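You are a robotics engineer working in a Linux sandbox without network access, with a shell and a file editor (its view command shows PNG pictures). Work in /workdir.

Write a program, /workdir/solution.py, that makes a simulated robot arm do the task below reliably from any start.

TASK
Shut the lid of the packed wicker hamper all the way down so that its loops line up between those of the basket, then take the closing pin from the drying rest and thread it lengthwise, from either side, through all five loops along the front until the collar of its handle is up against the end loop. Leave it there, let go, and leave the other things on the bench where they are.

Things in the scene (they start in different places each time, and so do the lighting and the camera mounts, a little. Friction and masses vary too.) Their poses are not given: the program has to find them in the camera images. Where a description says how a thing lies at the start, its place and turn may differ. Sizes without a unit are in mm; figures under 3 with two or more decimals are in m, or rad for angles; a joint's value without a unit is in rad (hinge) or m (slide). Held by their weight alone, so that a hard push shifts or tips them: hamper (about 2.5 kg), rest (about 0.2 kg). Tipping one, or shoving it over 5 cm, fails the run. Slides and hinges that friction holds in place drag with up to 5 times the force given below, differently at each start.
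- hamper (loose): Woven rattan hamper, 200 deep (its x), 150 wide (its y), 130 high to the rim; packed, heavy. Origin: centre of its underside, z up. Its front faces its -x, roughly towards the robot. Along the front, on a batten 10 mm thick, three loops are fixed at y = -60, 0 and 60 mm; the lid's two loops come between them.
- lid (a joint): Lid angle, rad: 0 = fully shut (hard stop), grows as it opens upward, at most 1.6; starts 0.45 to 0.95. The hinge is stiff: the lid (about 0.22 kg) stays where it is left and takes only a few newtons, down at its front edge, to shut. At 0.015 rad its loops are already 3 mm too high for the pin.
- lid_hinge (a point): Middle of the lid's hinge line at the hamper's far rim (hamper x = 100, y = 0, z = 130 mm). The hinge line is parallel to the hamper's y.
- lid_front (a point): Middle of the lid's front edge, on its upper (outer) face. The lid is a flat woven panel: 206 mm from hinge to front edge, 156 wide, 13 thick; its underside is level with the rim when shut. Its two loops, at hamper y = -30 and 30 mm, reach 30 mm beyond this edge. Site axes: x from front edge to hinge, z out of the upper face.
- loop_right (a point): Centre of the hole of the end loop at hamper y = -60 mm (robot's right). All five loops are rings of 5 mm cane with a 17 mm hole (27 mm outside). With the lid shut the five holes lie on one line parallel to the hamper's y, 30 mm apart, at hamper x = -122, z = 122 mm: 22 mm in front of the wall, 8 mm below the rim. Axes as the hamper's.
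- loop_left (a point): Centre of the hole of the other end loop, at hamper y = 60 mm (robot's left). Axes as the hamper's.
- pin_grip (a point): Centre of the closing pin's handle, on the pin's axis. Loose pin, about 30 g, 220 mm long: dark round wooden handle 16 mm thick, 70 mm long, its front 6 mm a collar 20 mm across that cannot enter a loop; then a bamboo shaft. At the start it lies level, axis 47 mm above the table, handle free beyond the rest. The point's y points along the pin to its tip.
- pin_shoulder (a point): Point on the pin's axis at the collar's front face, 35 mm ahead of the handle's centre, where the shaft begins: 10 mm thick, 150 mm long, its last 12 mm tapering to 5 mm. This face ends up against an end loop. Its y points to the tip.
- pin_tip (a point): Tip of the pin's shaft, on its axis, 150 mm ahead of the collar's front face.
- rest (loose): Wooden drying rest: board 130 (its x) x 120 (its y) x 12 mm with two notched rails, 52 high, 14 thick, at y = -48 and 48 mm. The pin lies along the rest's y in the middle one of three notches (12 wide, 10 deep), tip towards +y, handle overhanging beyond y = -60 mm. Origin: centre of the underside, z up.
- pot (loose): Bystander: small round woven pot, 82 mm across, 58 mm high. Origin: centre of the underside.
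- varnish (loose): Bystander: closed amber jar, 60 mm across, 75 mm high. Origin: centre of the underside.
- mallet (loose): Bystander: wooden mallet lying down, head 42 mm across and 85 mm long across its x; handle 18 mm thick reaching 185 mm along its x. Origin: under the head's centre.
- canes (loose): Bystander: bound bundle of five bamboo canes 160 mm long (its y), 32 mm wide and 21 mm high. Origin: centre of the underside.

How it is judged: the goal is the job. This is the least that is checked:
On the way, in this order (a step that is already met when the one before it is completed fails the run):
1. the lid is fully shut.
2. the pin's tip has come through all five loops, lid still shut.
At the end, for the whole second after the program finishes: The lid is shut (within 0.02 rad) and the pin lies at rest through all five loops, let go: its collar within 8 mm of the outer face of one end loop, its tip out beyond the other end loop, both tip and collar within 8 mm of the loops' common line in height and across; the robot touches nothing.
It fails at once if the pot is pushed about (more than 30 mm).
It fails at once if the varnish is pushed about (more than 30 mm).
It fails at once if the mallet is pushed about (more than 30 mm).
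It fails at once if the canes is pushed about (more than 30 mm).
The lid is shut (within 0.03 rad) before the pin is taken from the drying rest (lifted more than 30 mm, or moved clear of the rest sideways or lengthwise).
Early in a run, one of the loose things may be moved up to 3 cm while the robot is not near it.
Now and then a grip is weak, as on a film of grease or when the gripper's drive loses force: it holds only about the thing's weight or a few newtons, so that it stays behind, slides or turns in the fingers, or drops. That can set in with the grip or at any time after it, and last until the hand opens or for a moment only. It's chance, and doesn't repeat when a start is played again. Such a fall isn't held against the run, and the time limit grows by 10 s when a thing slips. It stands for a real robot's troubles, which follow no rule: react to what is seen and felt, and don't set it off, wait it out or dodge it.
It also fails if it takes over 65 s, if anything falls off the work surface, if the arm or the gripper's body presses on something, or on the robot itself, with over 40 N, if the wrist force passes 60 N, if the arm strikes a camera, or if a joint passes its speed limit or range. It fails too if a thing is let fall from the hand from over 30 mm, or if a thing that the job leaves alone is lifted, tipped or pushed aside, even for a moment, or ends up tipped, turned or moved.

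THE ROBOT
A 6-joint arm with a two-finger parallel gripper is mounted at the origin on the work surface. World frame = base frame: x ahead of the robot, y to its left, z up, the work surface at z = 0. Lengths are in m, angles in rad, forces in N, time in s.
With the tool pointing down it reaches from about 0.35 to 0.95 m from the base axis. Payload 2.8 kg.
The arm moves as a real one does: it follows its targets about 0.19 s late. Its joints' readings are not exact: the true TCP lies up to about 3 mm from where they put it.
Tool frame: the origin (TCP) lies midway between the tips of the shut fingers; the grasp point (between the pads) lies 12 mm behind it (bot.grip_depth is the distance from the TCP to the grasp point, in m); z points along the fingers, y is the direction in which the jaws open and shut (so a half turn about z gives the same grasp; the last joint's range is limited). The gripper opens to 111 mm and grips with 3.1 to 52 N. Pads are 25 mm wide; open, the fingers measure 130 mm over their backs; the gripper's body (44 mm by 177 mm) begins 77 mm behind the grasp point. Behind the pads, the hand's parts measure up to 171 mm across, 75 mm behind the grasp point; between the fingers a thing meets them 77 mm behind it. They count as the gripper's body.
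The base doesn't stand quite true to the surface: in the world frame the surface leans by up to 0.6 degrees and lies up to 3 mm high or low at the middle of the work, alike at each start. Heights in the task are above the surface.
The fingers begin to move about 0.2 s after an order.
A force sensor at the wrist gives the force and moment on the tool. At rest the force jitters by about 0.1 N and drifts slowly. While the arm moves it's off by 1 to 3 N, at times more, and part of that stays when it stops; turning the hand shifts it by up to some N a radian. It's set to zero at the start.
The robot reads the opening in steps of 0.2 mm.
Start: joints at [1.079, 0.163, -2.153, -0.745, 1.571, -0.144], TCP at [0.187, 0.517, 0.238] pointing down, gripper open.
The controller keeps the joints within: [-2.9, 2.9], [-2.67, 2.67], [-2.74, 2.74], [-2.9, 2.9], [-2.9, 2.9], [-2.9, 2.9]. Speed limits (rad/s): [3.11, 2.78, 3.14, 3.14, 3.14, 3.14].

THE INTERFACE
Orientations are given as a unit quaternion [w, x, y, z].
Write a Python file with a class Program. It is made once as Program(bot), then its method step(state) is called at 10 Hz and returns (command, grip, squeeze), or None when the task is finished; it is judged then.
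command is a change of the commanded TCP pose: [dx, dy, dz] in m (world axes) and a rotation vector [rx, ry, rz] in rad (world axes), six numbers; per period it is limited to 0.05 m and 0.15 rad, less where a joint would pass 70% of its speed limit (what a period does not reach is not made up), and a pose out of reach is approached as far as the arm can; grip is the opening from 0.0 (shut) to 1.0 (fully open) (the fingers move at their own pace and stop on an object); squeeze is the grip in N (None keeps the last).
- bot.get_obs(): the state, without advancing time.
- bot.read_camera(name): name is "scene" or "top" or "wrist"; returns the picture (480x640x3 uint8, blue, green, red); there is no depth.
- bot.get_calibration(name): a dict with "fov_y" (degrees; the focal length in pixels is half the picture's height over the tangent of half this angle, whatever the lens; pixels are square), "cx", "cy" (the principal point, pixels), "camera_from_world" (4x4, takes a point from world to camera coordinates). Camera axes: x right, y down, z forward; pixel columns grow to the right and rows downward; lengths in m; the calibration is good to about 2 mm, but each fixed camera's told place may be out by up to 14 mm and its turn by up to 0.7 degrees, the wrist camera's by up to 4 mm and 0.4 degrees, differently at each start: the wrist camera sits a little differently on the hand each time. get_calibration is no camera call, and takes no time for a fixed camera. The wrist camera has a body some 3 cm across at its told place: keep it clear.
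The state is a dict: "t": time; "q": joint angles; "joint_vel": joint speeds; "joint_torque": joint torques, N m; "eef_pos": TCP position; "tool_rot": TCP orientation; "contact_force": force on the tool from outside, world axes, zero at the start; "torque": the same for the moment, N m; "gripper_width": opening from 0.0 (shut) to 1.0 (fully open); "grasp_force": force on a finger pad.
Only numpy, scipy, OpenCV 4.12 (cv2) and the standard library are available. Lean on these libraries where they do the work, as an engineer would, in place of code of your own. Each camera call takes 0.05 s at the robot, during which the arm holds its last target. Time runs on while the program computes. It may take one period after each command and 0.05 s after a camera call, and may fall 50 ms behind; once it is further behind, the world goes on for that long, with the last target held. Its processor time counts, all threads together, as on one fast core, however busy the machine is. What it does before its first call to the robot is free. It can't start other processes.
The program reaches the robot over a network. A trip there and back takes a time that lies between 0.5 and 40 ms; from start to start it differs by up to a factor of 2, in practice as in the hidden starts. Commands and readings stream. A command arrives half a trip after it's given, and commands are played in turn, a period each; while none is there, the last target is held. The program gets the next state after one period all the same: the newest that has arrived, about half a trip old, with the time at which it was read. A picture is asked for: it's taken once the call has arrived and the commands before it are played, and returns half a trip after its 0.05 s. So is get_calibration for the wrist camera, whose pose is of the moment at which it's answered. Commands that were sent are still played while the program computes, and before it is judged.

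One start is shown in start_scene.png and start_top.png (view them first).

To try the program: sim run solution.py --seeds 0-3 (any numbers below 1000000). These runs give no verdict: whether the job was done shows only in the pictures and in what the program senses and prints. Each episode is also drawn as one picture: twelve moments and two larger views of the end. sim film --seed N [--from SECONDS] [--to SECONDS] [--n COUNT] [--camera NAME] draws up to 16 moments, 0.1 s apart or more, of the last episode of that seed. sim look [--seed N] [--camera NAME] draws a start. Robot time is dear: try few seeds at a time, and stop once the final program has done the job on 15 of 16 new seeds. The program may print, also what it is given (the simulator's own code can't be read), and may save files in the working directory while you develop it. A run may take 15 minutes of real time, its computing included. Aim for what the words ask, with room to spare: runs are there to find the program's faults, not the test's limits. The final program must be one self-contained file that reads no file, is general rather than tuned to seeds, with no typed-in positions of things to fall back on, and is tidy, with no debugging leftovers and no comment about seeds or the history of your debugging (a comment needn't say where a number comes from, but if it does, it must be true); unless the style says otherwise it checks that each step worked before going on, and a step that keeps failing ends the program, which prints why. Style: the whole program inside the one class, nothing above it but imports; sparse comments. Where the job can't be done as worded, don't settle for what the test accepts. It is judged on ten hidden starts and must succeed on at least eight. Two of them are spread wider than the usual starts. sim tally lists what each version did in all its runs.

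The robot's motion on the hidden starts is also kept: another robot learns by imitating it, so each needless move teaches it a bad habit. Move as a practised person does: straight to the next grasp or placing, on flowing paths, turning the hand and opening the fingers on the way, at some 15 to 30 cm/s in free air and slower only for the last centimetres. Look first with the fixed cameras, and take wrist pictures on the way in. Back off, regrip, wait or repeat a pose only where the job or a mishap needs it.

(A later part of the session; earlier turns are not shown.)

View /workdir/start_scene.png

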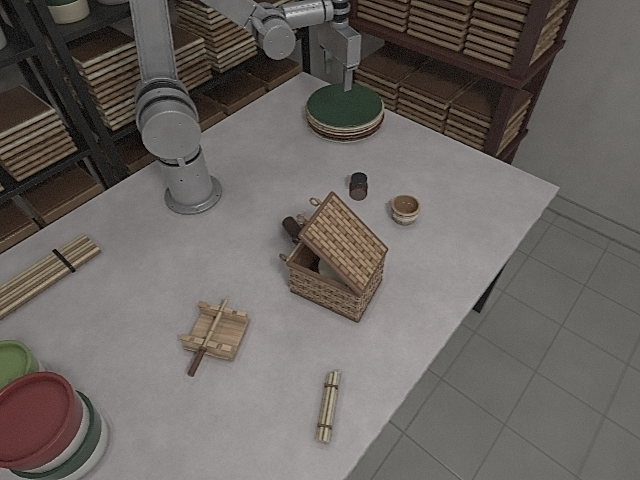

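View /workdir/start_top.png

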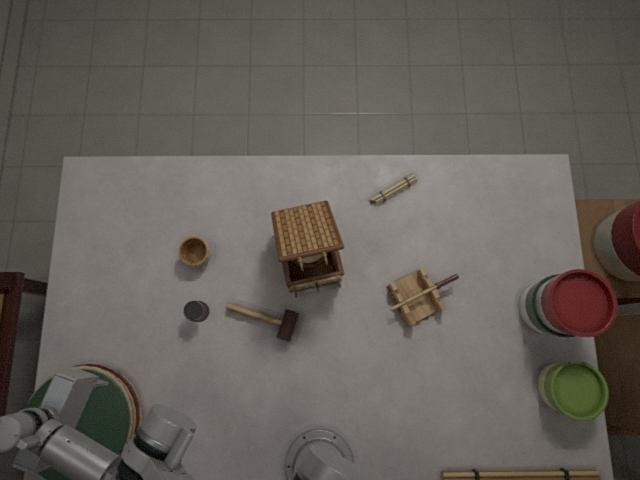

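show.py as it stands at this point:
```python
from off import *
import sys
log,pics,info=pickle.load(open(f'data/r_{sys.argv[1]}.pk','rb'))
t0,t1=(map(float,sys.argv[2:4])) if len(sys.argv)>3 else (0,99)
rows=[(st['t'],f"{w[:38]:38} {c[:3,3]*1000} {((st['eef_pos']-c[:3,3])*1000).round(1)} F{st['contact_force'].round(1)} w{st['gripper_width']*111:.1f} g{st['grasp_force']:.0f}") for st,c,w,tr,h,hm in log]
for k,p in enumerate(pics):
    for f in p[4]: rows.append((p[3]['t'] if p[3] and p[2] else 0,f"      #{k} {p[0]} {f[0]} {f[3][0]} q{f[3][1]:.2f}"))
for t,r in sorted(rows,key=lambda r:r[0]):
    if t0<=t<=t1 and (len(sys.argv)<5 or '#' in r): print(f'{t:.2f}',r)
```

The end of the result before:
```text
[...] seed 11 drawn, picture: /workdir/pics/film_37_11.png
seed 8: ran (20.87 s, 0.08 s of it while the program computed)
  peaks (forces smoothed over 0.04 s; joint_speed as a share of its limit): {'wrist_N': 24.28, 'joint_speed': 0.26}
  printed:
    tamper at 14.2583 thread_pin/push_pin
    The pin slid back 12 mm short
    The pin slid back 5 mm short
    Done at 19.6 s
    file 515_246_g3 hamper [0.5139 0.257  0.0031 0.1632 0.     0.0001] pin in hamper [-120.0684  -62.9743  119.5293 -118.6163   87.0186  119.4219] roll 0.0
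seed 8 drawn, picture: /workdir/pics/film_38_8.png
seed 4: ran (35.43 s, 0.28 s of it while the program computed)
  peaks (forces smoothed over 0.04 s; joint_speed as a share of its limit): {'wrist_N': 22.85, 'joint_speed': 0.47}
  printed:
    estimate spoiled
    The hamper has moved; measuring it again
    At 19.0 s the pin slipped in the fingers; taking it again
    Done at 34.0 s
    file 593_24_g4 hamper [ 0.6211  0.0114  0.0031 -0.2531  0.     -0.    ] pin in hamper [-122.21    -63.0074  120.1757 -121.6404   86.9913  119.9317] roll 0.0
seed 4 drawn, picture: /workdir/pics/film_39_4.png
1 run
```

```bash
cd /workdir; python3 show.py 586_91_g1 14 31 | awk '!/genexpr.*q0\.[0-5]/' | cut -c1-150 | awk '/#/||NR%2==0'; echo; python3 show.py 515_246_g3 14 20| cut -c1-150
```

```bash
cd /workdir; python3 show.py 593_24_g4 10 24 | cut -c1-150| awk '/#/||NR%2==0'; echo;  python3 show.py 574_137_g2 14 23 f | cut -c1-150
```

View /workdir/pics/film_36_14.png

```text
14.16 recover_pin/halt                       [ 522.4209 -106.6943  250.1122] [-0.3 -0.  -1.8] F[ 0.4 -0.3  0. ] w107.2 g0
14.36 recover_pin/halt                       [ 522.4197 -106.6892  250.1223] [-0.4  0.4 -1.1] F[-0.   0.4 -0.4] w111.0 g0
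14.51       #23 wrist <genexpr> [ 0.5349 -0.2039  0.0283  1.7687 -0.3962] q0.90
14.51       #23 wrist <genexpr> [ 0.5349 -0.2039  0.0284  1.7687 -0.3968] q0.90
14.51       #23 wrist <genexpr> [ 0.5344 -0.2025  0.0313  1.7681 -0.4091] q0.78
14.82 pick_pin/reach                         [ 526.1249 -136.6992  213.2202] [-2.4 30.5 37.6] F[0.2 1.1 0.5] w111.0 g0
14.98       #24 wrist track_pin [ 0.5349 -0.2041  0.027   1.7698 -0.3981] q0.88
14.98       #24 wrist track_pin [ 0.5365 -0.2113  0.0159  1.7669 -0.3133] q0.78
15.08 pick_pin/reach                         [ 529.7862 -166.4544  176.1441] [-3.2 37.1 45.8] F[ 2.  -0.5  0.8] w84.5 g0
15.28 pick_pin/reach                         [ 532.4019 -186.1915  143.3584] [-2.4 32.5 49.2] F[-0.1  1.6  1. ] w59.9 g0
15.33       #25 wrist track_pin [ 0.5351 -0.204   0.0267  1.7696 -0.3826] q0.88
15.43 pick_pin/reach                         [ 533.2821 -191.3737  126.2821] [-2.  19.3 41.8] F[ 0.1 -0.8  0.1] w42.0 g0
15.63 pick_pin/reach                         [ 534.8202 -200.5611   91.7941] [-3.4 15.9 47.9] F[ 1.1  1.1 -0.8] w38.0 g0
15.68       #26 wrist track_pin [ 0.5349 -0.203   0.0297  1.7698 -0.3999] q0.90
15.78 pick_pin/reach                         [ 535.478  -204.5663   74.3824] [-3.5 13.1 41.5] F[-0.2  1.3 -1.2] w38.0 g0
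15.98 pick_pin/lower                         [ 535.9213 -207.5109   49.0189] [-1.6  8.2 39.5] F[-1.1  0.8  0. ] w38.0 g0
16.03       #27 wrist track_pin [ 0.5351 -0.2029  0.03    1.7696 -0.408 ] q0.89
16.13 pick_pin/lower                         [ 535.5926 -205.8079   41.2126] [-1.6  2.1 23.4] F[-1.3 -0.6 -0.4] w38.0 g0
16.33 pick_pin/lower                         [ 534.9353 -202.4019   25.6   ] [ 1.7 -3.8 23.4] F[-0.4  0.3  0.5] w38.0 g0
16.53 pick_pin/lower                         [ 534.6342 -200.8415   18.4475] [ 4.  -5.9 16.9] F[-0.   1.9  2.2] w38.0 g1
16.73 pick_pin/grip                          [ 534.6342 -200.8415   18.4475] [-0.1 -2.7  2.7] F[0.6 0.7 1.7] w38.0 g1
16.93 pick_pin/grip                          [ 534.6342 -200.8415   18.4475] [-0.3 -1.9  1.1] F[ 0.2 -0.3  0.6] w30.3 g0
17.13 pick_pin/grip                          [ 534.6342 -200.8415   18.4475] [ 0.2 -0.3  1.1] F[-0.6 -0.6 -0.3] w15.5 g25
17.28       #28 wrist grip [-0.0048  0.0007  0.0126 -0.0132 -0.0792] q0.99
17.28       #28 wrist grip [-0.0047  0.0008  0.0127 -0.0138 -0.0823] q0.98
17.38 carry_pin/reach                        [ 534.6342 -200.8415   41.4475] [  0.3   0.2 -22. ] F[-0.3 -0.1 -0.2] w15.5 g25
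17.58 carry_pin/reach                        [ 534.6342 -200.8415   69.4475] [ -1.6   1.6 -41.9] F[-1.5 -1.3 -2.2] w15.5 g25
17.64       #29 wrist check_grip [-0.0047  0.0008  0.0128 -0.0146 -0.0805] q0.99
17.74 carry_pin/reach                        [ 534.6342 -200.8415   83.4475] [ -0.2   0.7 -32.9] F[-0.3  1.6 -0.6] w15.5 g25
17.94 carry_pin/reach                        [ 538.4898 -218.7474   92.1386] [ -6.8  20.5 -21.2] F[-0.4  0.5 -0.3] w15.5 g25
17.99       #30 wrist check_grip [-0.0047  0.0007  0.0127 -0.014  -0.0785] q0.95
18.09 carry_pin/reach                        [ 540.726  -225.8112   94.1203] [-5.  24.9 -6.5] F[ 1.2  0.3 -1. ] w15.5 g25
18.34 carry_pin/reach                        [ 543.7173 -225.2118  101.5309] [-4.6  7.4 -6.5] F[-1.8  0.1 -3.4] w15.5 g25
18.39       #32 wrist check_grip [-0.0048  0.0006  0.0127 -0.0138 -0.0775] q0.98
18.49 carry_pin/reach                        [ 544.7305 -222.9111  105.0345] [-1.4 -7.8 -5.1] F[ 0.3 -0.2 -0.4] w15.5 g25
18.69 carry_pin/reach                        [ 546.2838 -219.3838  110.4061] [ -2.6 -10.3  -8.9] F[ 0.1 -0.4 -0.1] w15.5 g25
18.74       #33 wrist check_grip [-0.0047  0.0007  0.0126 -0.0136 -0.078 ] q0.99
18.84 carry_pin/reach                        [ 546.8168 -218.1734  112.2493] [-1.5 -7.8 -6.3] F[ 0.   0.2 -0.1] w15.5 g25
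19.04 thread_pin/push_pin                    [ 545.4976 -211.39    112.5775] [  2.3 -12.8   1.7] F[ 0.3 -0.9 -1.5] w15.5 g25
19.10       #34 wrist check_grip [-0.0047  0.0007  0.0127 -0.0134 -0.0791] q0.99
19.20 thread_pin/push_pin                    [ 544.5503 -206.9908  112.5774] [  3.2 -13.4   3. ] F[-0.7 -0.9 -0.7] w15.5 g25
19.40 thread_pin/push_pin                    [ 542.6558 -198.1925  112.577 ] [  2.8 -13.1   0.5] F[-0.2 -0.4 -0.5] w15.5 g25
19.45       #35 wrist check_grip [-0.0047  0.0007  0.0127 -0.0135 -0.0798] q0.99
19.55 thread_pin/push_pin                    [ 541.7085 -193.7933  112.5768] [  1.9 -10.5  -1.6] F[-0.5 -0.2 -0.4] w15.5 g25
19.75 thread_pin/push_pin                    [ 539.814  -184.995   112.5765] [  1.7 -11.3  -3.2] F[ 0.3  0.1 -1. ] w15.5 g25
19.95 thread_pin/push_pin                    [ 537.9193 -176.1967  112.5751] [  2.7 -11.6  -0.1] F[0.3 0.1 0.1] w15.5 g25
20.00       #36 wrist check_grip [-0.0047  0.0007  0.0127 -0.0135 -0.0797] q0.99
20.10 thread_pin/push_pin                    [ 536.4457 -169.3535  112.5748] [  3.2 -12.6   1. ] F[-0.4 -0.  -0. ] w15.5 g25
20.30 thread_pin/push_pin                    [ 533.0776 -153.7121  112.5742] [  4.4 -19.7   0.6] F[ 0.5  0.6 -1.5] w15.5 g25
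20.50 thread_pin/push_pin                    [ 529.7094 -138.0707  112.5723] [  4.7 -20.9   0.5] F[ 0.3  0.5 -1. ] w15.5 g25
20.55       #37 wrist check_grip [-0.0047  0.0007  0.0127 -0.0136 -0.0794] q0.99
20.65 thread_pin/push_pin                    [ 528.0253 -130.2499  112.572 ] [  4.3 -18.3   0.5] F[ 1.1 -0.4 -0.5] w15.5 g25
20.85 thread_pin/push_pin                    [ 524.6573 -114.6084  112.5714] [  4.6 -21.    0.1] F[ 0.8  0.2 -0.8] w15.5 g25
21.05 thread_pin/push_pin                    [521.2896 -98.9668 112.5732] [  4.7 -21.1   0.1] F[ 0.1  0.  -0.2] w15.5 g25
21.10       #38 wrist check_grip [-0.0047  0.0007  0.0127 -0.0138 -0.0797] q0.97
21.20 thread_pin/push_pin                    [519.6055 -91.146  112.5729] [  4.1 -18.4   0.1] F[-0.5  0.6 -1. ] w15.5 g25
21.40 thread_pin/push_pin                    [516.2375 -75.5045 112.5723] [  4.5 -21.   -0.1] F[-0.6 -0.4 -1.6] w15.5 g25
21.60 thread_pin/push_pin                    [513.0707 -60.7895 112.5823] [  4.4 -20.2  -0. ] F[ 0.3  1.  -1.2] w15.5 g25
21.66       #39 wrist check_grip [-0.0046  0.0007  0.013  -0.0131 -0.0838] q0.97
21.76 thread_pin/push_pin                    [512.0316 -55.964  112.5821] [  3.2 -14.1  -0. ] F[ 0.1  0.7 -0.5] w15.5 g25
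21.96 thread_pin/push_pin                    [510.7952 -50.2218 112.5819] [ 2.  -9.4 -0.1] F[-0.3  0.1 -0.7] w15.5 g25
22.16 thread_pin/push_pin                    [510.6597 -49.5926 112.5818] [ 0.5 -2.5 -0.1] F[ 0.  -0.4 -1.1] w15.5 g25
22.31       #40 wrist check_grip [-0.0045  0.0006  0.0131 -0.0127 -0.0851] q0.86
22.51 let_go/release                         [510.6597 -49.5926 112.5818] [-0.1  0.2 -0.2] F[-0.1 -0.3 -0.3] w15.5 g25
22.71 let_go/reach                           [510.2216 -47.5579 138.788 ] [  0.4  -1.8 -26.1] F[ 0.5 -0.1 -0.6] w26.5 g0
22.91 let_go/reach                           [509.7787 -45.5014 165.2759] [ -2.8  -1.9 -41. ] F[-0.1 -0.3 -1.5] w27.0 g0
23.11 let_go/reach                           [509.5218 -44.3082 180.6434] [ -2.   -1.1 -26.4] F[0.5 2.6 0.5] w27.0 g0
23.31 let_go/halt                            [509.4844 -44.1348 182.8777] [-2.1  0.2 -8.5] F[-0.5 -0.5 -0.2] w27.0 g0
23.51 pick_pin/reach                         [508.5069 -40.3279 190.2955] [-0.1 -3.3 -9.1] F[-0.3  0.  -0. ] w27.0 g0
23.56       #41 wrist let_go [ 0.514  -0.0689  0.1222  1.7811  0.0005] q0.46
23.66 pick_pin/reach                         [508.4931 -41.053  189.8359] [-0.2 -2.7 -8.6] F[ 0.3  0.5 -0.2] w27.0 g0
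23.86 pick_pin/reach                         [510.1914 -50.338  164.5343] [-1.  11.1 24.7] F[0.6 0.6 1.5] w27.9 g0
23.91       #42 wrist track_pin [ 0.5146 -0.0715  0.1211  1.7804  0.0004] q0.41
23.91       #42 wrist track_pin [ 0.5107 -0.0537  0.1232  1.7801  0.0046] q0.93
24.11 pick_pin/lower                         [510.9095 -54.327  140.9442] [ 1.7  8.4 39.9] F[-0.   0.   0.1] w28.1 g0
24.31 pick_pin/lower                         [511.039  -55.0464 124.9685] [ 3.1  2.3 27.3] F[-0.7 -0.3  0.1] w28.1 g0
24.51 pick_pin/lower                         [511.1448 -55.6343 111.9122] [ 3.7  1.4 23. ] F[-0.1  0.7  0. ] w28.1 g0
24.71 pick_pin/grip                          [511.1448 -55.6343 111.9122] [1.6 0.8 6.4] F[-0.1 -0.4 -0.6] w28.1 g0
24.91 pick_pin/grip                          [511.1448 -55.6343 111.9122] [0.5 0.5 1. ] F[-0.2  0.2  0.4] w20.3 g0
25.11 thread_pin/push_pin                    [511.4539 -52.9834 116.7167] [ 0.3 -2.3 -3.6] F[ 0.4  0.4 -0.3] w15.5 g25
25.17       #43 wrist grip [-0.0065  0.0007  0.0088 -0.0027  0.0025] q0.74
25.17       #43 wrist grip [-0.0068  0.0007  0.008  -0.0028  0.0061] q0.81
25.37 thread_pin/push_pin                    [510.5051 -48.5771 116.7165] [ 1.2 -6.4 -3.4] F[ 0.3 -0.3 -0.7] w15.5 g25
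25.57 thread_pin/release                     [510.5051 -48.5771 116.7165] [ 0.5 -4.7 -0.3] F[-0.6 -0.4 -1.2] w15.5 g25
25.62       #44 wrist check_grip [-0.007   0.0006  0.0075 -0.0025  0.0096] q0.84
25.72 thread_pin/release                     [510.5051 -48.5771 116.7165] [ 0.7 -2.   1.4] F[-1.2 -3.6 -1.6] w15.5 g25
25.92 thread_pin/reach                       [511.3397 -53.9508 114.2069] [-0.   5.4  3.9] F[ 0.2  0.4 -0.6] w23.0 g0
26.12 thread_pin/reach                       [512.4099 -60.842  110.9886] [-1.  12.6  7.2] F[ 0.1  0.3 -0. ] w27.0 g0
26.32 thread_pin/grip                        [512.4099 -60.842  110.9886] [-2.   6.7  2.4] F[ 1.1 -0.5  0.1] w27.0 g0
26.52 thread_pin/grip                        [512.4099 -60.842  110.9886] [-2.7  2.5 -0.6] F[-0.6  0.1 -0.4] w19.5 g0
26.72 recover_pin/halt                       [512.4099 -60.842  110.9886] [-0.7  1.1  0.8] F[ 0.   0.3 -0.6] w15.5 g25
26.77       #45 wrist grip [-0.0031  0.0001  0.0108 -0.012  -0.0015] q0.35
26.87 recover_pin/halt                       [512.4099 -60.842  110.9886] [-0.2  0.7  1.2] F[-0.2 -0.2 -0.9] w15.5 g25
27.07 recover_pin/release                    [512.4099 -60.842  110.9886] [0.2 0.5 1.5] F[-0.   0.2 -0.7] w15.5 g25
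27.27 recover_pin/reach                      [512.4099 -60.842  119.9886] [ 0.3  0.4 -7.6] F[ 0.2 -0.2  0. ] w23.0 g0
27.47 recover_pin/reach                      [512.4099 -60.842  160.4542] [  0.    0.5 -47.3] F[ 0.8 -0.3 -1.2] w27.0 g0
27.67 recover_pin/reach                      [507.182  -36.5636 195.8559] [  5.1 -23.7 -55.4] F[1.2 0.2 2.1] w27.0 g0
27.87 recover_pin/reach                      [501.5794 -10.5447 221.0646] [  9.4 -41.  -39. ] F[-0.4  0.2 -1.9] w34.7 g0
28.07 recover_pin/reach                      [497.6037   7.9186 238.953 ] [  8.1 -33.5 -27.9] F[ 1.2 -1.1 -1.3] w58.6 g0
28.27 recover_pin/reach                      [495.3404  18.4293 249.1364] [  5.8 -22.6 -17.3] F[0.  1.3 0.7] w83.1 g0
28.47 recover_pin/halt                       [495.0909  19.588  250.2591] [ 2.4 -8.3 -5. ] F[-0.1 -0.2  0.1] w107.2 g0
28.67 recover_pin/halt                       [495.0684  19.6923 250.3601] [ 0.8 -1.4  0.2] F[-0.1  0.1  0. ] w111.0 g0
28.87 pick_pin/reach                         [495.5141  18.4959 243.963 ] [-0.1  1.2  6.8] F[ 0.2 -0.2 -0. ] w111.0 g0
28.92       #46 wrist <genexpr> [ 0.5104 -0.052   0.1225  1.779   0.0189] q0.81
28.92       #46 wrist <genexpr> [ 0.5133 -0.0604  0.088   1.7705  0.0165] q0.73
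28.92       #46 wrist <genexpr> [ 0.5107 -0.0522  0.1182  1.7434  0.6512] q0.65
28.92       #46 wrist <genexpr> [ 0.5104 -0.052   0.1225  1.779   0.0185] q0.81
28.92       #46 wrist <genexpr> [ 0.5107 -0.0518  0.11    1.7823 -0.0998] q0.80
28.92       #46 wrist <genexpr> [ 0.5126 -0.0593  0.107   1.762   0.2883] q0.92
29.24 pick_pin/reach                         [497.6572  12.3132 213.7546] [ 0.   6.2 39.7] F[0.3 0.  1.1] w111.0 g0
29.29       #47 wrist track_pin [ 0.5125 -0.0597  0.1064  1.7628  0.2765] q0.88
29.29       #47 wrist track_pin [ 0.5125 -0.0597  0.1065  1.7625  0.2766] q0.87
29.49 pick_pin/reach                         [500.6408   0.4808 184.1355] [ 0.7 13.2 49.2] F[0.  0.3 1.1] w85.6 g0
29.65       #48 wrist track_pin [ 0.5128 -0.0633  0.1097  1.7642  0.286 ] q0.80
29.85 pick_pin/reach                         [508.106  -38.5868 147.9414] [-2.2 37.9 38.1] F[-0.9  0.8  1.6] w42.0 g0
30.00       #49 wrist track_pin [ 0.5116 -0.0559  0.1167  1.7762  0.0662] q0.74
30.20 pick_pin/reach                         [511.5257 -55.8618 135.1864] [ 1.  19.6 14.7] F[0.3 0.5 0.9] w38.0 g0
30.35       #50 wrist track_pin [ 0.5131 -0.0575  0.12    1.798   0.0247] q0.81
30.62 pick_pin/lower                         [513.6997 -59.7293 127.1503] [ 6.1  7.2 16.2] F[-3.1  9.4 44.1] w38.0 g22
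30.82 pick_pin/lower                         [513.5924 -59.5385 111.9902] [ 7.8  2.9 30.2] F[-9.4  5.2 51.9] w38.0 g26

14.00 thread_pin/push_pin                    [417.6254  93.4251 113.3326] [  3.6 -21.3  -0.1] F[ 0.6  0.4 -0.1] w15.5 g25
14.06       #23 wrist check_grip [ 0.0034  0.0004  0.0121  0.0001 -0.0017] q0.91
14.16 thread_pin/push_pin                    [416.3255 101.3187 113.333 ] [  2.9 -18.2  -0. ] F[-0.5 -0.6 -1. ] w15.5 g25
14.26 thread_pin/push_pin                    [415.0255 109.2124 113.3334] [  3.  -20.3  -0. ] F[ 0.8 -0.2 -0.4] w15.5 g25
14.36 thread_pin/push_pin                    [413.7256 117.1061 113.3338] [  2.8 -21.2  -0. ] F[ 0.5  1.5 -0.2] w15.9 g3
14.46 thread_pin/push_pin                    [412.4582 124.8021 113.3342] [  2.2 -21.2  -0. ] F[ 0.6  0.7 -0.5] w15.9 g3
14.56 thread_pin/push_pin                    [411.571  130.1894 113.3345] [  1.  -18.7  -0. ] F[-0.3  1.3  0.3] w16.8 g0
14.66 thread_pin/push_pin                    [410.95   133.9604 113.3347] [  1.7 -14.7   1. ] F[-0.3  0.1 -0.2] w17.0 g0
14.76 thread_pin/push_pin                    [410.5153 136.6002 113.3348] [  2.8 -10.5   2.1] F[ 0.9  0.6 -0.5] w17.0 g0
14.86 thread_pin/push_pin                    [410.3134 137.826  113.3349] [ 2.9 -6.7  1.8] F[-0.7 -1.7  2.7] w15.5 g25
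14.96 thread_pin/push_pin                    [410.3134 137.826  113.3349] [ 2.7 -3.2  1.3] F[-2.4 -5.  13.7] w15.5 g25
15.06 thread_pin/release                     [410.3134 137.826  113.3349] [ 2.4 -1.   1.1] F[-2.6 -5.4 17.5] w15.5 g25
15.11       #24 wrist check_grip [-0.0078  0.0009  0.0103 -0.0026  0.0024] q0.86
15.21 thread_pin/release                     [410.3134 137.826  113.3349] [2.1 0.2 0.9] F[-1.6 -6.5 21.1] w15.5 g25
15.31 thread_pin/release                     [410.3134 137.826  113.3349] [2.1 0.3 0.9] F[-1.6 -6.6 21.9] w15.5 g25
15.41 thread_pin/reach                       [411.0141 132.0966 111.8819] [0.8 6.4 1.6] F[ 0.5  0.5 -0.3] w23.0 g0
15.51 thread_pin/reach                       [411.6036 127.2774 110.6596] [-0.1 11.3  2.3] F[0.2 0.4 0.5] w26.5 g0
15.61 thread_pin/grip                        [411.6036 127.2774 110.6596] [-0.5 11.1  1.2] F[ 0.3  0.9 -0. ] w27.0 g0
15.71 thread_pin/grip                        [411.6036 127.2774 110.6596] [ 0.3  7.8 -0.1] F[ 1.5 -0.6  0.6] w27.0 g0
15.81 thread_pin/grip                        [411.6036 127.2774 110.6596] [ 0.4  4.1 -1.1] F[ 0.5 -0.3  0.3] w27.0 g0
15.91 thread_pin/grip                        [411.6036 127.2774 110.6596] [ 0.1  2.1 -1.5] F[0.9 0.1 0. ] w19.5 g0
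16.01 thread_pin/grip                        [411.6036 127.2774 110.6596] [ 0.1  1.2 -1.4] F[ 0.6  0.2 -0.5] w15.5 g25
16.11 thread_pin/push_pin                    [411.7109 129.7243 110.7793] [-0.1 -1.6 -1.6] F[ 0.6  0.5 -0.1] w15.5 g25
16.16       #25 wrist grip [-0.0059  0.0005  0.0143 -0.0066 -0.0074] q0.93
16.16       #25 wrist grip [-0.0059  0.0006  0.0144 -0.0069 -0.0092] q0.93
16.26 thread_pin/push_pin                    [410.8984 134.6579 110.7796] [ 0.8 -6.8 -1.5] F[0.5 0.4 0.1] w15.5 g25
16.36 thread_pin/push_pin                    [410.2464 138.6171 110.7798] [  1.5 -11.5  -1.5] F[1.1 0.1 0.3] w15.5 g25
16.46 thread_pin/push_pin                    [409.79   141.3885 110.7799] [  1.3 -12.6  -1.5] F[1.3 0.9 0.3] w15.5 g25
16.56 thread_pin/push_pin                    [409.5376 142.9216 110.78  ] [ 0.1 -9.6 -1.5] F[ 2.5 -1.3  2.7] w15.5 g25
16.66 thread_pin/push_pin                    [409.5376 142.9216 110.78  ] [-0.2 -5.  -1. ] F[ 0.7  0.3 -0.3] w15.5 g25
16.76 thread_pin/release                     [409.5376 142.9216 110.78  ] [-0.3 -1.8 -0.8] F[1.2 0.5 0.5] w15.5 g25
16.82       #26 wrist check_grip [-0.0065  0.0004  0.0131 -0.0102  0.0034] q0.87
16.92 thread_pin/release                     [409.5376 142.9216 110.78  ] [-0.2  0.1 -1. ] F[0.5 0.  0.4] w15.5 g25
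17.02 thread_pin/release                     [409.5376 142.9216 110.78  ] [-0.1  0.3 -1. ] F[ 0.6 -0.3  0.5] w15.5 g25
17.12 thread_pin/reach                       [410.1661 137.1174 110.6807] [-0.7  6.  -1. ] F[ 0.1  0.4 -0. ] w23.0 g0
17.22 thread_pin/reach                       [410.5291 133.7644 110.6233] [-1.1  9.3 -0.9] F[ 0.4  0.1 -0. ] w26.5 g0
17.32 thread_pin/grip                        [410.5291 133.7644 110.6233] [-0.9  8.8 -0.9] F[ 0.2  0.5 -0.1] w27.0 g0
17.42 thread_pin/grip                        [410.5291 133.7644 110.6233] [ 0.3  5.8 -0.9] F[1.3 0.2 0.8] w27.0 g0
17.52 thread_pin/grip                        [410.5291 133.7644 110.6233] [ 1.3  2.9 -0.9] F[ 0.2 -0.5 -0.1] w27.0 g0
17.62 thread_pin/grip                        [410.5291 133.7644 110.6233] [ 1.4  1.5 -1.2] F[0.1 0.4 0.1] w19.5 g0
17.72 thread_pin/grip                        [410.5291 133.7644 110.6233] [ 0.3  0.8 -1.8] F[0.7 0.8 1.2] w15.5 g25
17.82 thread_pin/push_pin                    [410.4745 136.3673 111.8699] [ 0.2 -2.  -3. ] F[0.6 0.8 0.4] w15.5 g25
17.87       #27 wrist grip [ 0.002   0.0004  0.0132 -0.0074  0.0056] q0.83
17.87       #27 wrist grip [ 0.0019  0.0004  0.013  -0.0082  0.0128] q0.83
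17.97 thread_pin/push_pin                    [410.094  138.6778 111.87  ] [ 0.4 -4.4 -2.9] F[ 0.9 -0.3  0.3] w15.5 g25
18.07 thread_pin/push_pin                    [410.0187 139.1354 111.87  ] [ 0.8 -4.2 -1.9] F[ 0.7  0.7 -0.4] w15.5 g25
18.17 thread_pin/push_pin                    [410.0187 139.1354 111.87  ] [ 1.5 -3.7 -0.3] F[ 0.5  0.2 -0.1] w15.5 g25
18.27 let_go/release                         [410.0187 139.1354 111.87  ] [ 1.4 -3.2  0.2] F[ 0.8  0.  -0.6] w15.5 g25
18.32       #28 wrist check_grip [ 0.0025  0.0004  0.0138 -0.0086  0.0149] q0.89
18.42 let_go/release                         [410.0187 139.1354 111.87  ] [-0.1 -1.5 -0.4] F[ 0.5 -0.2 -0.2] w15.5 g25
18.52 let_go/release                         [410.0187 139.1354 111.87  ] [-0.6 -0.7 -0.6] F[ 0.4 -0.1 -0.1] w15.5 g25
18.62 let_go/reach                           [410.0269 139.0854 120.8699] [-0.8 -0.2 -9.7] F[ 0.7 -0.   0. ] w23.0 g0
18.72 let_go/reach                           [410.0427 138.9894 138.1583] [ -1.4   0.1 -27.2] F[ 0.8 -0.2 -0.2] w26.5 g0
18.82 let_go/reach                           [410.0561 138.9081 152.7932] [ -3.5  -0.  -40.2] F[ 0.9  0.3 -1. ] w27.0 g0
18.92 let_go/reach                           [410.067  138.8418 164.7292] [ -3.6   0.  -42.3] F[ 0.   1.  -1.6] w27.0 g0
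19.02 let_go/reach                           [410.0754 138.7908 173.8935] [ -2.1   0.3 -35.5] F[-0.5 -0.9  1.4] w27.0 g0
19.12 let_go/reach                           [410.0811 138.7561 180.1448] [ -1.    0.5 -26.4] F[-0.6 -0.1  0.9] w27.0 g0
19.22 let_go/reach                           [410.0827 138.7465 181.8689] [ -0.8   0.5 -16.2] F[-0.3  0.8 -0.1] w27.0 g0
19.32 let_go/halt                            [410.0832 138.7437 182.3862] [-0.9  0.5 -8.2] F[1.1 0.  0.4] w27.0 g0
19.42 let_go/halt                            [410.0833 138.7428 182.5413] [-0.8  0.5 -3.2] F[0.1 0.5 0.8] w27.0 g0
19.52                                        [410.0833 138.7428 182.5413] [-0.7  0.5 -1.6] F[0.6 0.7 0.1] w27.0 g0
19.57       #29 wrist let_go [0.411  0.1408 0.1227 1.7243 0.0007] q1.00
```

```text
10.11 pick_pin/grip                          [ 525.8323 -389.2332   40.0897] [0.4 0.3 1.2] F[ 0.5  0.2 -0.1] w18.6 g0
10.31 carry_pin/reach                        [ 525.8323 -389.2332   49.0897] [ 0.4  0.2 -7.8] F[0.4 0.2 0. ] w15.5 g25
10.36       #14 wrist grip [ 0.0022  0.0008  0.0103 -0.0016  0.0021] q0.90
10.36       #14 wrist grip [ 0.0023  0.0009  0.0105 -0.0017 -0.0068] q0.91
10.56 carry_pin/reach                        [ 525.8323 -389.2332   77.0897] [  0.3   0.3 -35.1] F[ 1.  -0.4 -1.2] w15.5 g25
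10.71       #15 wrist check_grip [ 0.0023  0.0009  0.0105 -0.0029 -0.0013] q0.95
10.97 carry_pin/remeasure_hamper/reach       [ 515.1213 -371.2678  115.4646] [ 11.8 -18.5 -25.9] F[1.3 0.1 0.3] w15.5 g25
11.12       #17 wrist check_grip [0.0017 0.001  0.0103 0.0043 0.0384] q0.86
11.32 carry_pin/remeasure_hamper/reach       [ 483.4621 -318.1658  143.8469] [ 26.6 -52.8 -22.5] F[-0.3 -0.6 -1.9] w15.5 g25
11.47       #18 wrist check_grip [0.0017 0.0009 0.0103 0.005  0.037 ] q0.88
11.67 carry_pin/remeasure_hamper/reach       [ 456.0659 -272.2144  168.4073] [ 24.  -47.3 -17.7] F[ 2.   0.4 -0.8] w15.5 g25
11.82       #19 wrist check_grip [0.0017 0.0009 0.0105 0.0026 0.0312] q0.85
12.03 carry_pin/remeasure_hamper/reach       [ 437.5274 -241.1199  185.027 ] [ 16.6 -33.9 -10.2] F[ 0.2 -1.2  0.1] w15.5 g25
12.18       #20 wrist check_grip [0.0017 0.001  0.0109 0.0018 0.0199] q0.77
12.38 carry_pin/remeasure_hamper/reach       [ 456.4809 -180.4381  188.8146] [-17.  -61.5   1.6] F[ 0.7 -1.6  1.4] w15.5 g25
12.57 carry_pin/remeasure_hamper/reach       [ 480.1799 -129.7314  187.895 ] [-29.8 -76.1   5.6] F[ 0.1 -0.  -0.7] w15.5 g25
12.62       #21 wrist check_grip [0.0019 0.0008 0.0093 0.002  0.0993] q0.96
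12.72 carry_pin/remeasure_hamper/reach       [ 491.171  -106.2148  187.4685] [-27.  -66.4   6.1] F[-0.4  1.4 -0.8] w15.5 g25
12.93 carry_pin/remeasure_hamper/reach       [509.8736 -66.1987 186.7427] [-28.6 -63.9   6.2] F[-0.3 -0.5  0.2] w15.5 g25
12.98       #22 wrist check_grip [0.0019 0.0006 0.0093 0.0044 0.1001] q0.94
13.08 carry_pin/remeasure_hamper/reach       [517.5696 -49.7321 186.4441] [-22.  -49.4   5.2] F[ 0.1  1.1 -0.2] w15.5 g25
13.28 carry_pin/remeasure_hamper/reach       [529.591  -24.0111 185.9776] [-19.2 -44.4   5.5] F[0.4 2.2 0.1] w15.5 g25
13.33       #23 wrist check_grip [0.0019 0.0006 0.0093 0.0049 0.0984] q0.95
13.43 carry_pin/remeasure_hamper/reach       [533.8738 -14.8476 185.8114] [-13.6 -32.4   4.8] F[ 0.9  1.6 -0.1] w15.5 g25
13.63 carry_pin/remeasure_hamper/reach       [538.4363  -5.0856 185.6344] [ -8.2 -19.4   2.3] F[-0.4  1.5 -0.7] w15.5 g25
13.68       #24 wrist check_grip [0.0019 0.0008 0.0093 0.0035 0.0974] q0.93
13.78 carry_pin/remeasure_hamper/halt        [538.8823  -4.1314 185.6171] [-3.5 -7.9  0.8] F[-0.5  0.2 -0.3] w15.5 g25
13.98 carry_pin/remeasure_hamper/halt        [539.0562  -3.7592 185.6103] [-0.7 -1.6  0.8] F[0.1 0.5 0.4] w15.5 g25
14.18 carry_pin/remeasure_hamper/reach       [535.3142 -11.811  184.9129] [3.8 8.  1.5] F[ 0.1 -0.1 -0.1] w15.5 g25
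14.24       #25 wrist measure_hamper [ 0.6211  0.0114  0.0031 -0.2531  0.0017 -0.    ] q0.87
14.39 carry_pin/remeasure_hamper/reach       [527.7941 -27.9919 183.5195] [11.4 24.5  2.8] F[ 0.1  0.1 -0.3] w15.5 g25
14.59 carry_pin/remeasure_hamper/reach       [511.0565 -64.006  180.419 ] [22.5 50.1  1.8] F[-0.4  0.2  0.3] w15.5 g25
14.64       #27 wrist check_grip [0.0018 0.0008 0.0092 0.0033 0.0975] q0.99
14.74 carry_pin/remeasure_hamper/reach       [502.6877 -82.0131 178.8687] [20.6 45.4  1.4] F[-0.3 -0.5 -0.9] w15.5 g25
14.94 carry_pin/remeasure_hamper/reach       [ 485.9502 -118.0272  175.7682] [23.8 50.7  3.6] F[-0.6  0.8 -1.3] w15.5 g25
15.00       #28 wrist check_grip [0.0018 0.0007 0.0092 0.004  0.1008] q0.94
15.10 carry_pin/remeasure_hamper/reach       [ 477.5814 -136.0343  174.2179] [20.8 44.   3.1] F[ 0.1  0.8 -1.1] w15.5 g25
15.30 carry_pin/remeasure_hamper/reach       [ 460.8438 -172.0484  171.1174] [23.9 50.7  3.5] F[ 1.6  1.4 -0.3] w15.5 g25
15.35       #29 wrist check_grip [0.0019 0.0005 0.0093 0.0058 0.1045] q0.96
15.45 carry_pin/remeasure_hamper/reach       [ 452.475  -190.0554  169.5671] [21.2 44.7  3.2] F[0.  0.6 0.9] w15.5 g25
15.65 carry_pin/remeasure_hamper/reach       [ 438.1211 -220.9404  166.9081] [22.6 45.   4.3] F[ 0.3  0.7 -0.8] w15.5 g25
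15.70       #30 wrist check_grip [0.0018 0.0006 0.0091 0.0042 0.1069] q0.96
15.80 carry_pin/reach                        [ 433.8615 -229.4291  159.1899] [17.3 29.7 12. ] F[-0.3  0.4 -0.3] w15.5 g25
16.00 carry_pin/reach                        [ 433.6558 -227.4103  133.5238] [ 5.5  6.  33.9] F[-0.4 -1.8  0.2] w15.5 g25
16.06       #31 wrist check_grip [0.0018 0.0006 0.0091 0.0037 0.1087] q0.95
16.16 carry_pin/reach                        [ 434.5161 -224.5563  123.0742] [-0.6 -4.3 28.9] F[-0.  -0.3 -0.8] w15.5 g25
16.36 thread_pin/push_pin                    [ 435.8    -220.268   116.0807] [-2.8 -7.3 15.2] F[-0.1  0.5 -1. ] w15.5 g25
16.41       #32 wrist check_grip [0.0018 0.0007 0.0091 0.0029 0.1067] q0.95
16.51 thread_pin/push_pin                    [ 436.9268 -215.9113  116.0806] [-4.8 -9.9  2. ] F[-0.   0.1 -0.8] w15.5 g25
16.71 thread_pin/push_pin                    [ 439.2347 -207.2267  115.9941] [ -3.9 -12.6   0.4] F[ 0.8 -0.7 -0.5] w15.5 g25
16.76       #33 wrist check_grip [0.0019 0.0007 0.0092 0.0022 0.104 ] q0.95
16.86 thread_pin/push_pin                    [ 440.3615 -202.87    115.994 ] [ -2.8 -10.4   0.3] F[ 0.4  0.4 -0.3] w15.5 g25
17.06 thread_pin/push_pin                    [ 442.6152 -194.1568  115.9937] [ -2.6 -11.3   0.2] F[ 0.5  0.3 -0.4] w15.5 g25
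17.26 thread_pin/push_pin                    [ 444.8689 -185.4434  115.9915] [ -2.7 -11.4  -0.1] F[ 0.5 -0.6 -0.3] w15.5 g25
17.32       #34 wrist check_grip [0.0019 0.0008 0.0091 0.0017 0.1115] q0.95
17.42 thread_pin/push_pin                    [ 445.9958 -181.0868  115.9914] [-2.5 -9.7 -0.4] F[ 0.5 -0.5 -0.2] w15.5 g25
17.62 thread_pin/push_pin                    [ 449.7519 -166.5647  115.9909] [ -4.6 -17.1  -0.7] F[ 0.4 -0.7  0. ] w15.5 g25
17.82 thread_pin/push_pin                    [ 453.7585 -151.0745  115.9917] [ -5.7 -20.5  -1.1] F[-0.1 -0.8  0.3] w15.5 g25
17.87       #35 wrist check_grip [0.0019 0.0008 0.0092 0.0007 0.1085] q0.93
17.97 thread_pin/push_pin                    [ 455.7618 -143.3294  115.9915] [ -4.7 -18.2  -0.2] F[ 0.4  0.3 -0.4] w15.5 g25
18.17 thread_pin/push_pin                    [ 459.7684 -127.8392  115.991 ] [ -5.1 -20.8   0.5] F[ 1.1 -0.4 -0.5] w15.5 g25
18.37 thread_pin/push_pin                    [ 463.775  -112.3489  115.989 ] [ -5.  -21.1   0.9] F[ 0.2 -0.8 -1.4] w15.5 g25
18.42       #36 wrist check_grip [0.0019 0.0006 0.0092 0.0027 0.1071] q0.86
18.52 thread_pin/push_pin                    [ 465.7783 -104.6038  115.9888] [ -4.2 -18.4   1.4] F[-0.  -0.4 -0.4] w15.5 g25
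18.72 thread_pin/push_pin                    [469.7849 -89.1135 115.9882] [ -4.4 -21.2   2.4] F[ 0.1 -0.2 -0.5] w15.5 g25
18.92 recover_pin/halt                       [472.3891 -79.0449 115.9879] [ -3.8 -15.6   0.6] F[-0.2 -0.2 -0.5] w15.5 g25
18.97       #37 wrist check_grip [0.0017 0.0008 0.0087 0.001  0.1157] q0.89
19.07 recover_pin/halt                       [472.5694 -78.3478 115.9879] [-1.9 -5.8 -0.9] F[ 0.1  0.3 -0.4] w15.5 g25
19.27 recover_pin/set_down                   [467.9919 -96.0454 115.9885] [ 3.9 16.9 -1. ] F[ 0.2  0.1 -0.3] w15.5 g25
19.47 recover_pin/set_down                   [ 462.9837 -115.4082  115.9891] [ 7.7 29.5 -1.1] F[-0.2  0.5 -0.9] w15.5 g25
19.67 recover_pin/set_down                   [ 457.9755 -134.7709  115.9898] [ 6.6 28.7 -2.9] F[1.  0.2 1.5] w15.5 g25
19.87 recover_pin/set_down                   [ 452.9672 -154.1337  115.9904] [ 4.6 29.  -3.3] F[ 1.7 -0.2  1.3] w15.5 g25
20.07 recover_pin/set_down                   [ 447.959  -173.4965  115.991 ] [ 5.1 28.4 -2.2] F[ 1.  -0.1  0.8] w15.5 g25
20.27 recover_pin/set_down                   [ 442.9508 -192.8593  115.9917] [ 6.1 27.6 -1.6] F[ 1.4  0.3 -0.1] w15.5 g25
20.47 recover_pin/set_down                   [ 437.9426 -212.2221  115.9923] [ 6.6 27.3 -1. ] F[-1.   0.4  0.8] w15.5 g25
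20.67 recover_pin/set_down                   [ 435.6943 -220.9145  124.6448] [ 4.3 16.4 -8.5] F[-0.1  0.1  0.4] w15.5 g25
20.87 recover_pin/set_down                   [ 429.1527 -221.5496  153.0254] [  5.9   5.4 -36.5] F[-0.  -0.5 -1.4] w15.5 g25
21.07 recover_pin/set_down                   [ 397.3869 -229.8177  158.1685] [ 34.2   9.6 -18.7] F[ 0.1  0.8 -0.9] w15.5 g25
21.27 recover_pin/set_down                   [ 360.0268 -239.832   156.794 ] [53.  10.6  1.6] F[-0.2  1.   1.2] w15.5 g25
21.47 recover_pin/set_down                   [ 344.1583 -244.0854  141.2955] [32.1  6.9 15. ] F[0.4 0.  0.5] w15.5 g25
21.67 recover_pin/set_down                   [ 344.1367 -244.0913  117.2955] [ 9.1 -1.3 34.4] F[-0.   0.7  0.5] w15.5 g25
21.87 recover_pin/set_down                   [ 343.5168 -246.43     93.5408] [ 4.2 -0.7 36.8] F[-0.9  0.8 -0.9] w15.5 g25
22.07 recover_pin/set_down                   [ 342.094  -251.9075   70.2333] [ 4.5  3.8 35. ] F[0.3 0.8 0.5] w15.5 g25
22.27 recover_pin/set_down                   [ 340.8726 -256.6275   46.7446] [ 4.5  3.9 34.6] F[ 1.6  0.3 -1.4] w15.5 g25
22.47 recover_pin/set_down                   [ 340.1384 -259.465    22.9573] [ 2.   3.7 33.9] F[-0.2  0.9 -0.5] w15.5 g25
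22.67 recover_pin/set_down/lower             [ 340.     -260.       15.1106] [-0.3  2.2 17.4] F[ 0.4  0.2 -0.5] w15.7 g6
22.87 recover_pin/release                    [ 340.     -260.       15.1106] [-1.3  1.6  1.8] F[-0.1 -0.2  0.1] w15.7 g6
23.07 recover_pin/reach                      [ 339.9643 -260.1381   21.2514] [-0.2  0.4 -5.9] F[ 0.3  0.  -0. ] w23.2 g0
23.27 recover_pin/reach                      [ 339.9485 -260.1992   60.532 ] [  0.2   0.1 -44.3] F[0.4 0.3 0.4] w27.0 g0
23.47 recover_pin/reach                      [ 339.974  -260.1003  114.8605] [  1.1  -1.  -75.9] F[-0.   0.3 -1. ] w27.0 g0
23.67 recover_pin/reach                      [ 342.2149 -251.4369  160.7798] [ -0.9  -9.9 -70. ] F[-1.2 -0.5  0.5] w27.0 g0
23.87 recover_pin/reach                      [ 349.1944 -224.4526  195.7285] [ -8.5 -34.8 -54.7] F[ 0.7 -1.1  0.9] w27.0 g0

16.47       #27 wrist <genexpr> [ 0.4039  0.0088  0.0941  1.2728 -0.1548] q0.73
16.47       #27 wrist <genexpr> [ 0.4019 -0.0037  0.0515  1.2859 -0.43  ] q0.51
16.47       #27 wrist <genexpr> [ 0.3955 -0.0339  0.0064  1.2688 -0.1329] q0.55
16.47       #27 wrist <genexpr> [ 0.4014 -0.0055  0.0473  1.2846 -0.4164] q0.52
16.47       #27 wrist <genexpr> [ 0.4047  0.0103  0.0863  1.275  -0.2144] q0.96
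16.47       #27 wrist <genexpr> [ 0.4047  0.0103  0.0864  1.2749 -0.215 ] q0.96
16.47       #27 wrist <genexpr> [ 0.4005 -0.0095  0.0462  1.2562 -0.0315] q0.67
16.47       #27 wrist <genexpr> [ 0.4047  0.0103  0.0864  1.2749 -0.2148] q0.96
16.47       #27 wrist <genexpr> [ 0.4076  0.027   0.121   1.2688 -0.373 ] q0.68
16.47       #27 wrist <genexpr> [ 0.4014 -0.004   0.0572  1.2706 -0.0926] q0.62
16.85       #28 wrist track_pin [ 0.4051  0.0108  0.087   1.2752 -0.2238] q0.97
16.85       #28 wrist track_pin [ 0.4051  0.0107  0.0868  1.2751 -0.2226] q0.96
17.20       #29 wrist track_pin [ 0.4041  0.0109  0.087   1.2724 -0.2312] q0.99
17.55       #30 wrist track_pin [ 0.4037  0.0115  0.0873  1.2728 -0.2361] q0.97
18.81       #31 wrist grip [ 0.0024  0.0008  0.0114 -0.0008  0.0008] q0.96
18.81       #31 wrist grip [ 0.0024  0.0008  0.0115 -0.0011 -0.0011] q0.99
19.36       #32 wrist check_grip [ 0.0023  0.0008  0.0112 -0.0004  0.0069] q0.99
19.91       #33 wrist check_grip [ 0.0025  0.0008  0.0118 -0.0016 -0.0032] q0.94
20.76       #34 wrist check_grip [ 0.0023  0.0007  0.0115 -0.001   0.0006] q0.89
22.02       #35 wrist let_go [0.4344 0.1108 0.1238 1.2789 0.0026] q0.88
```

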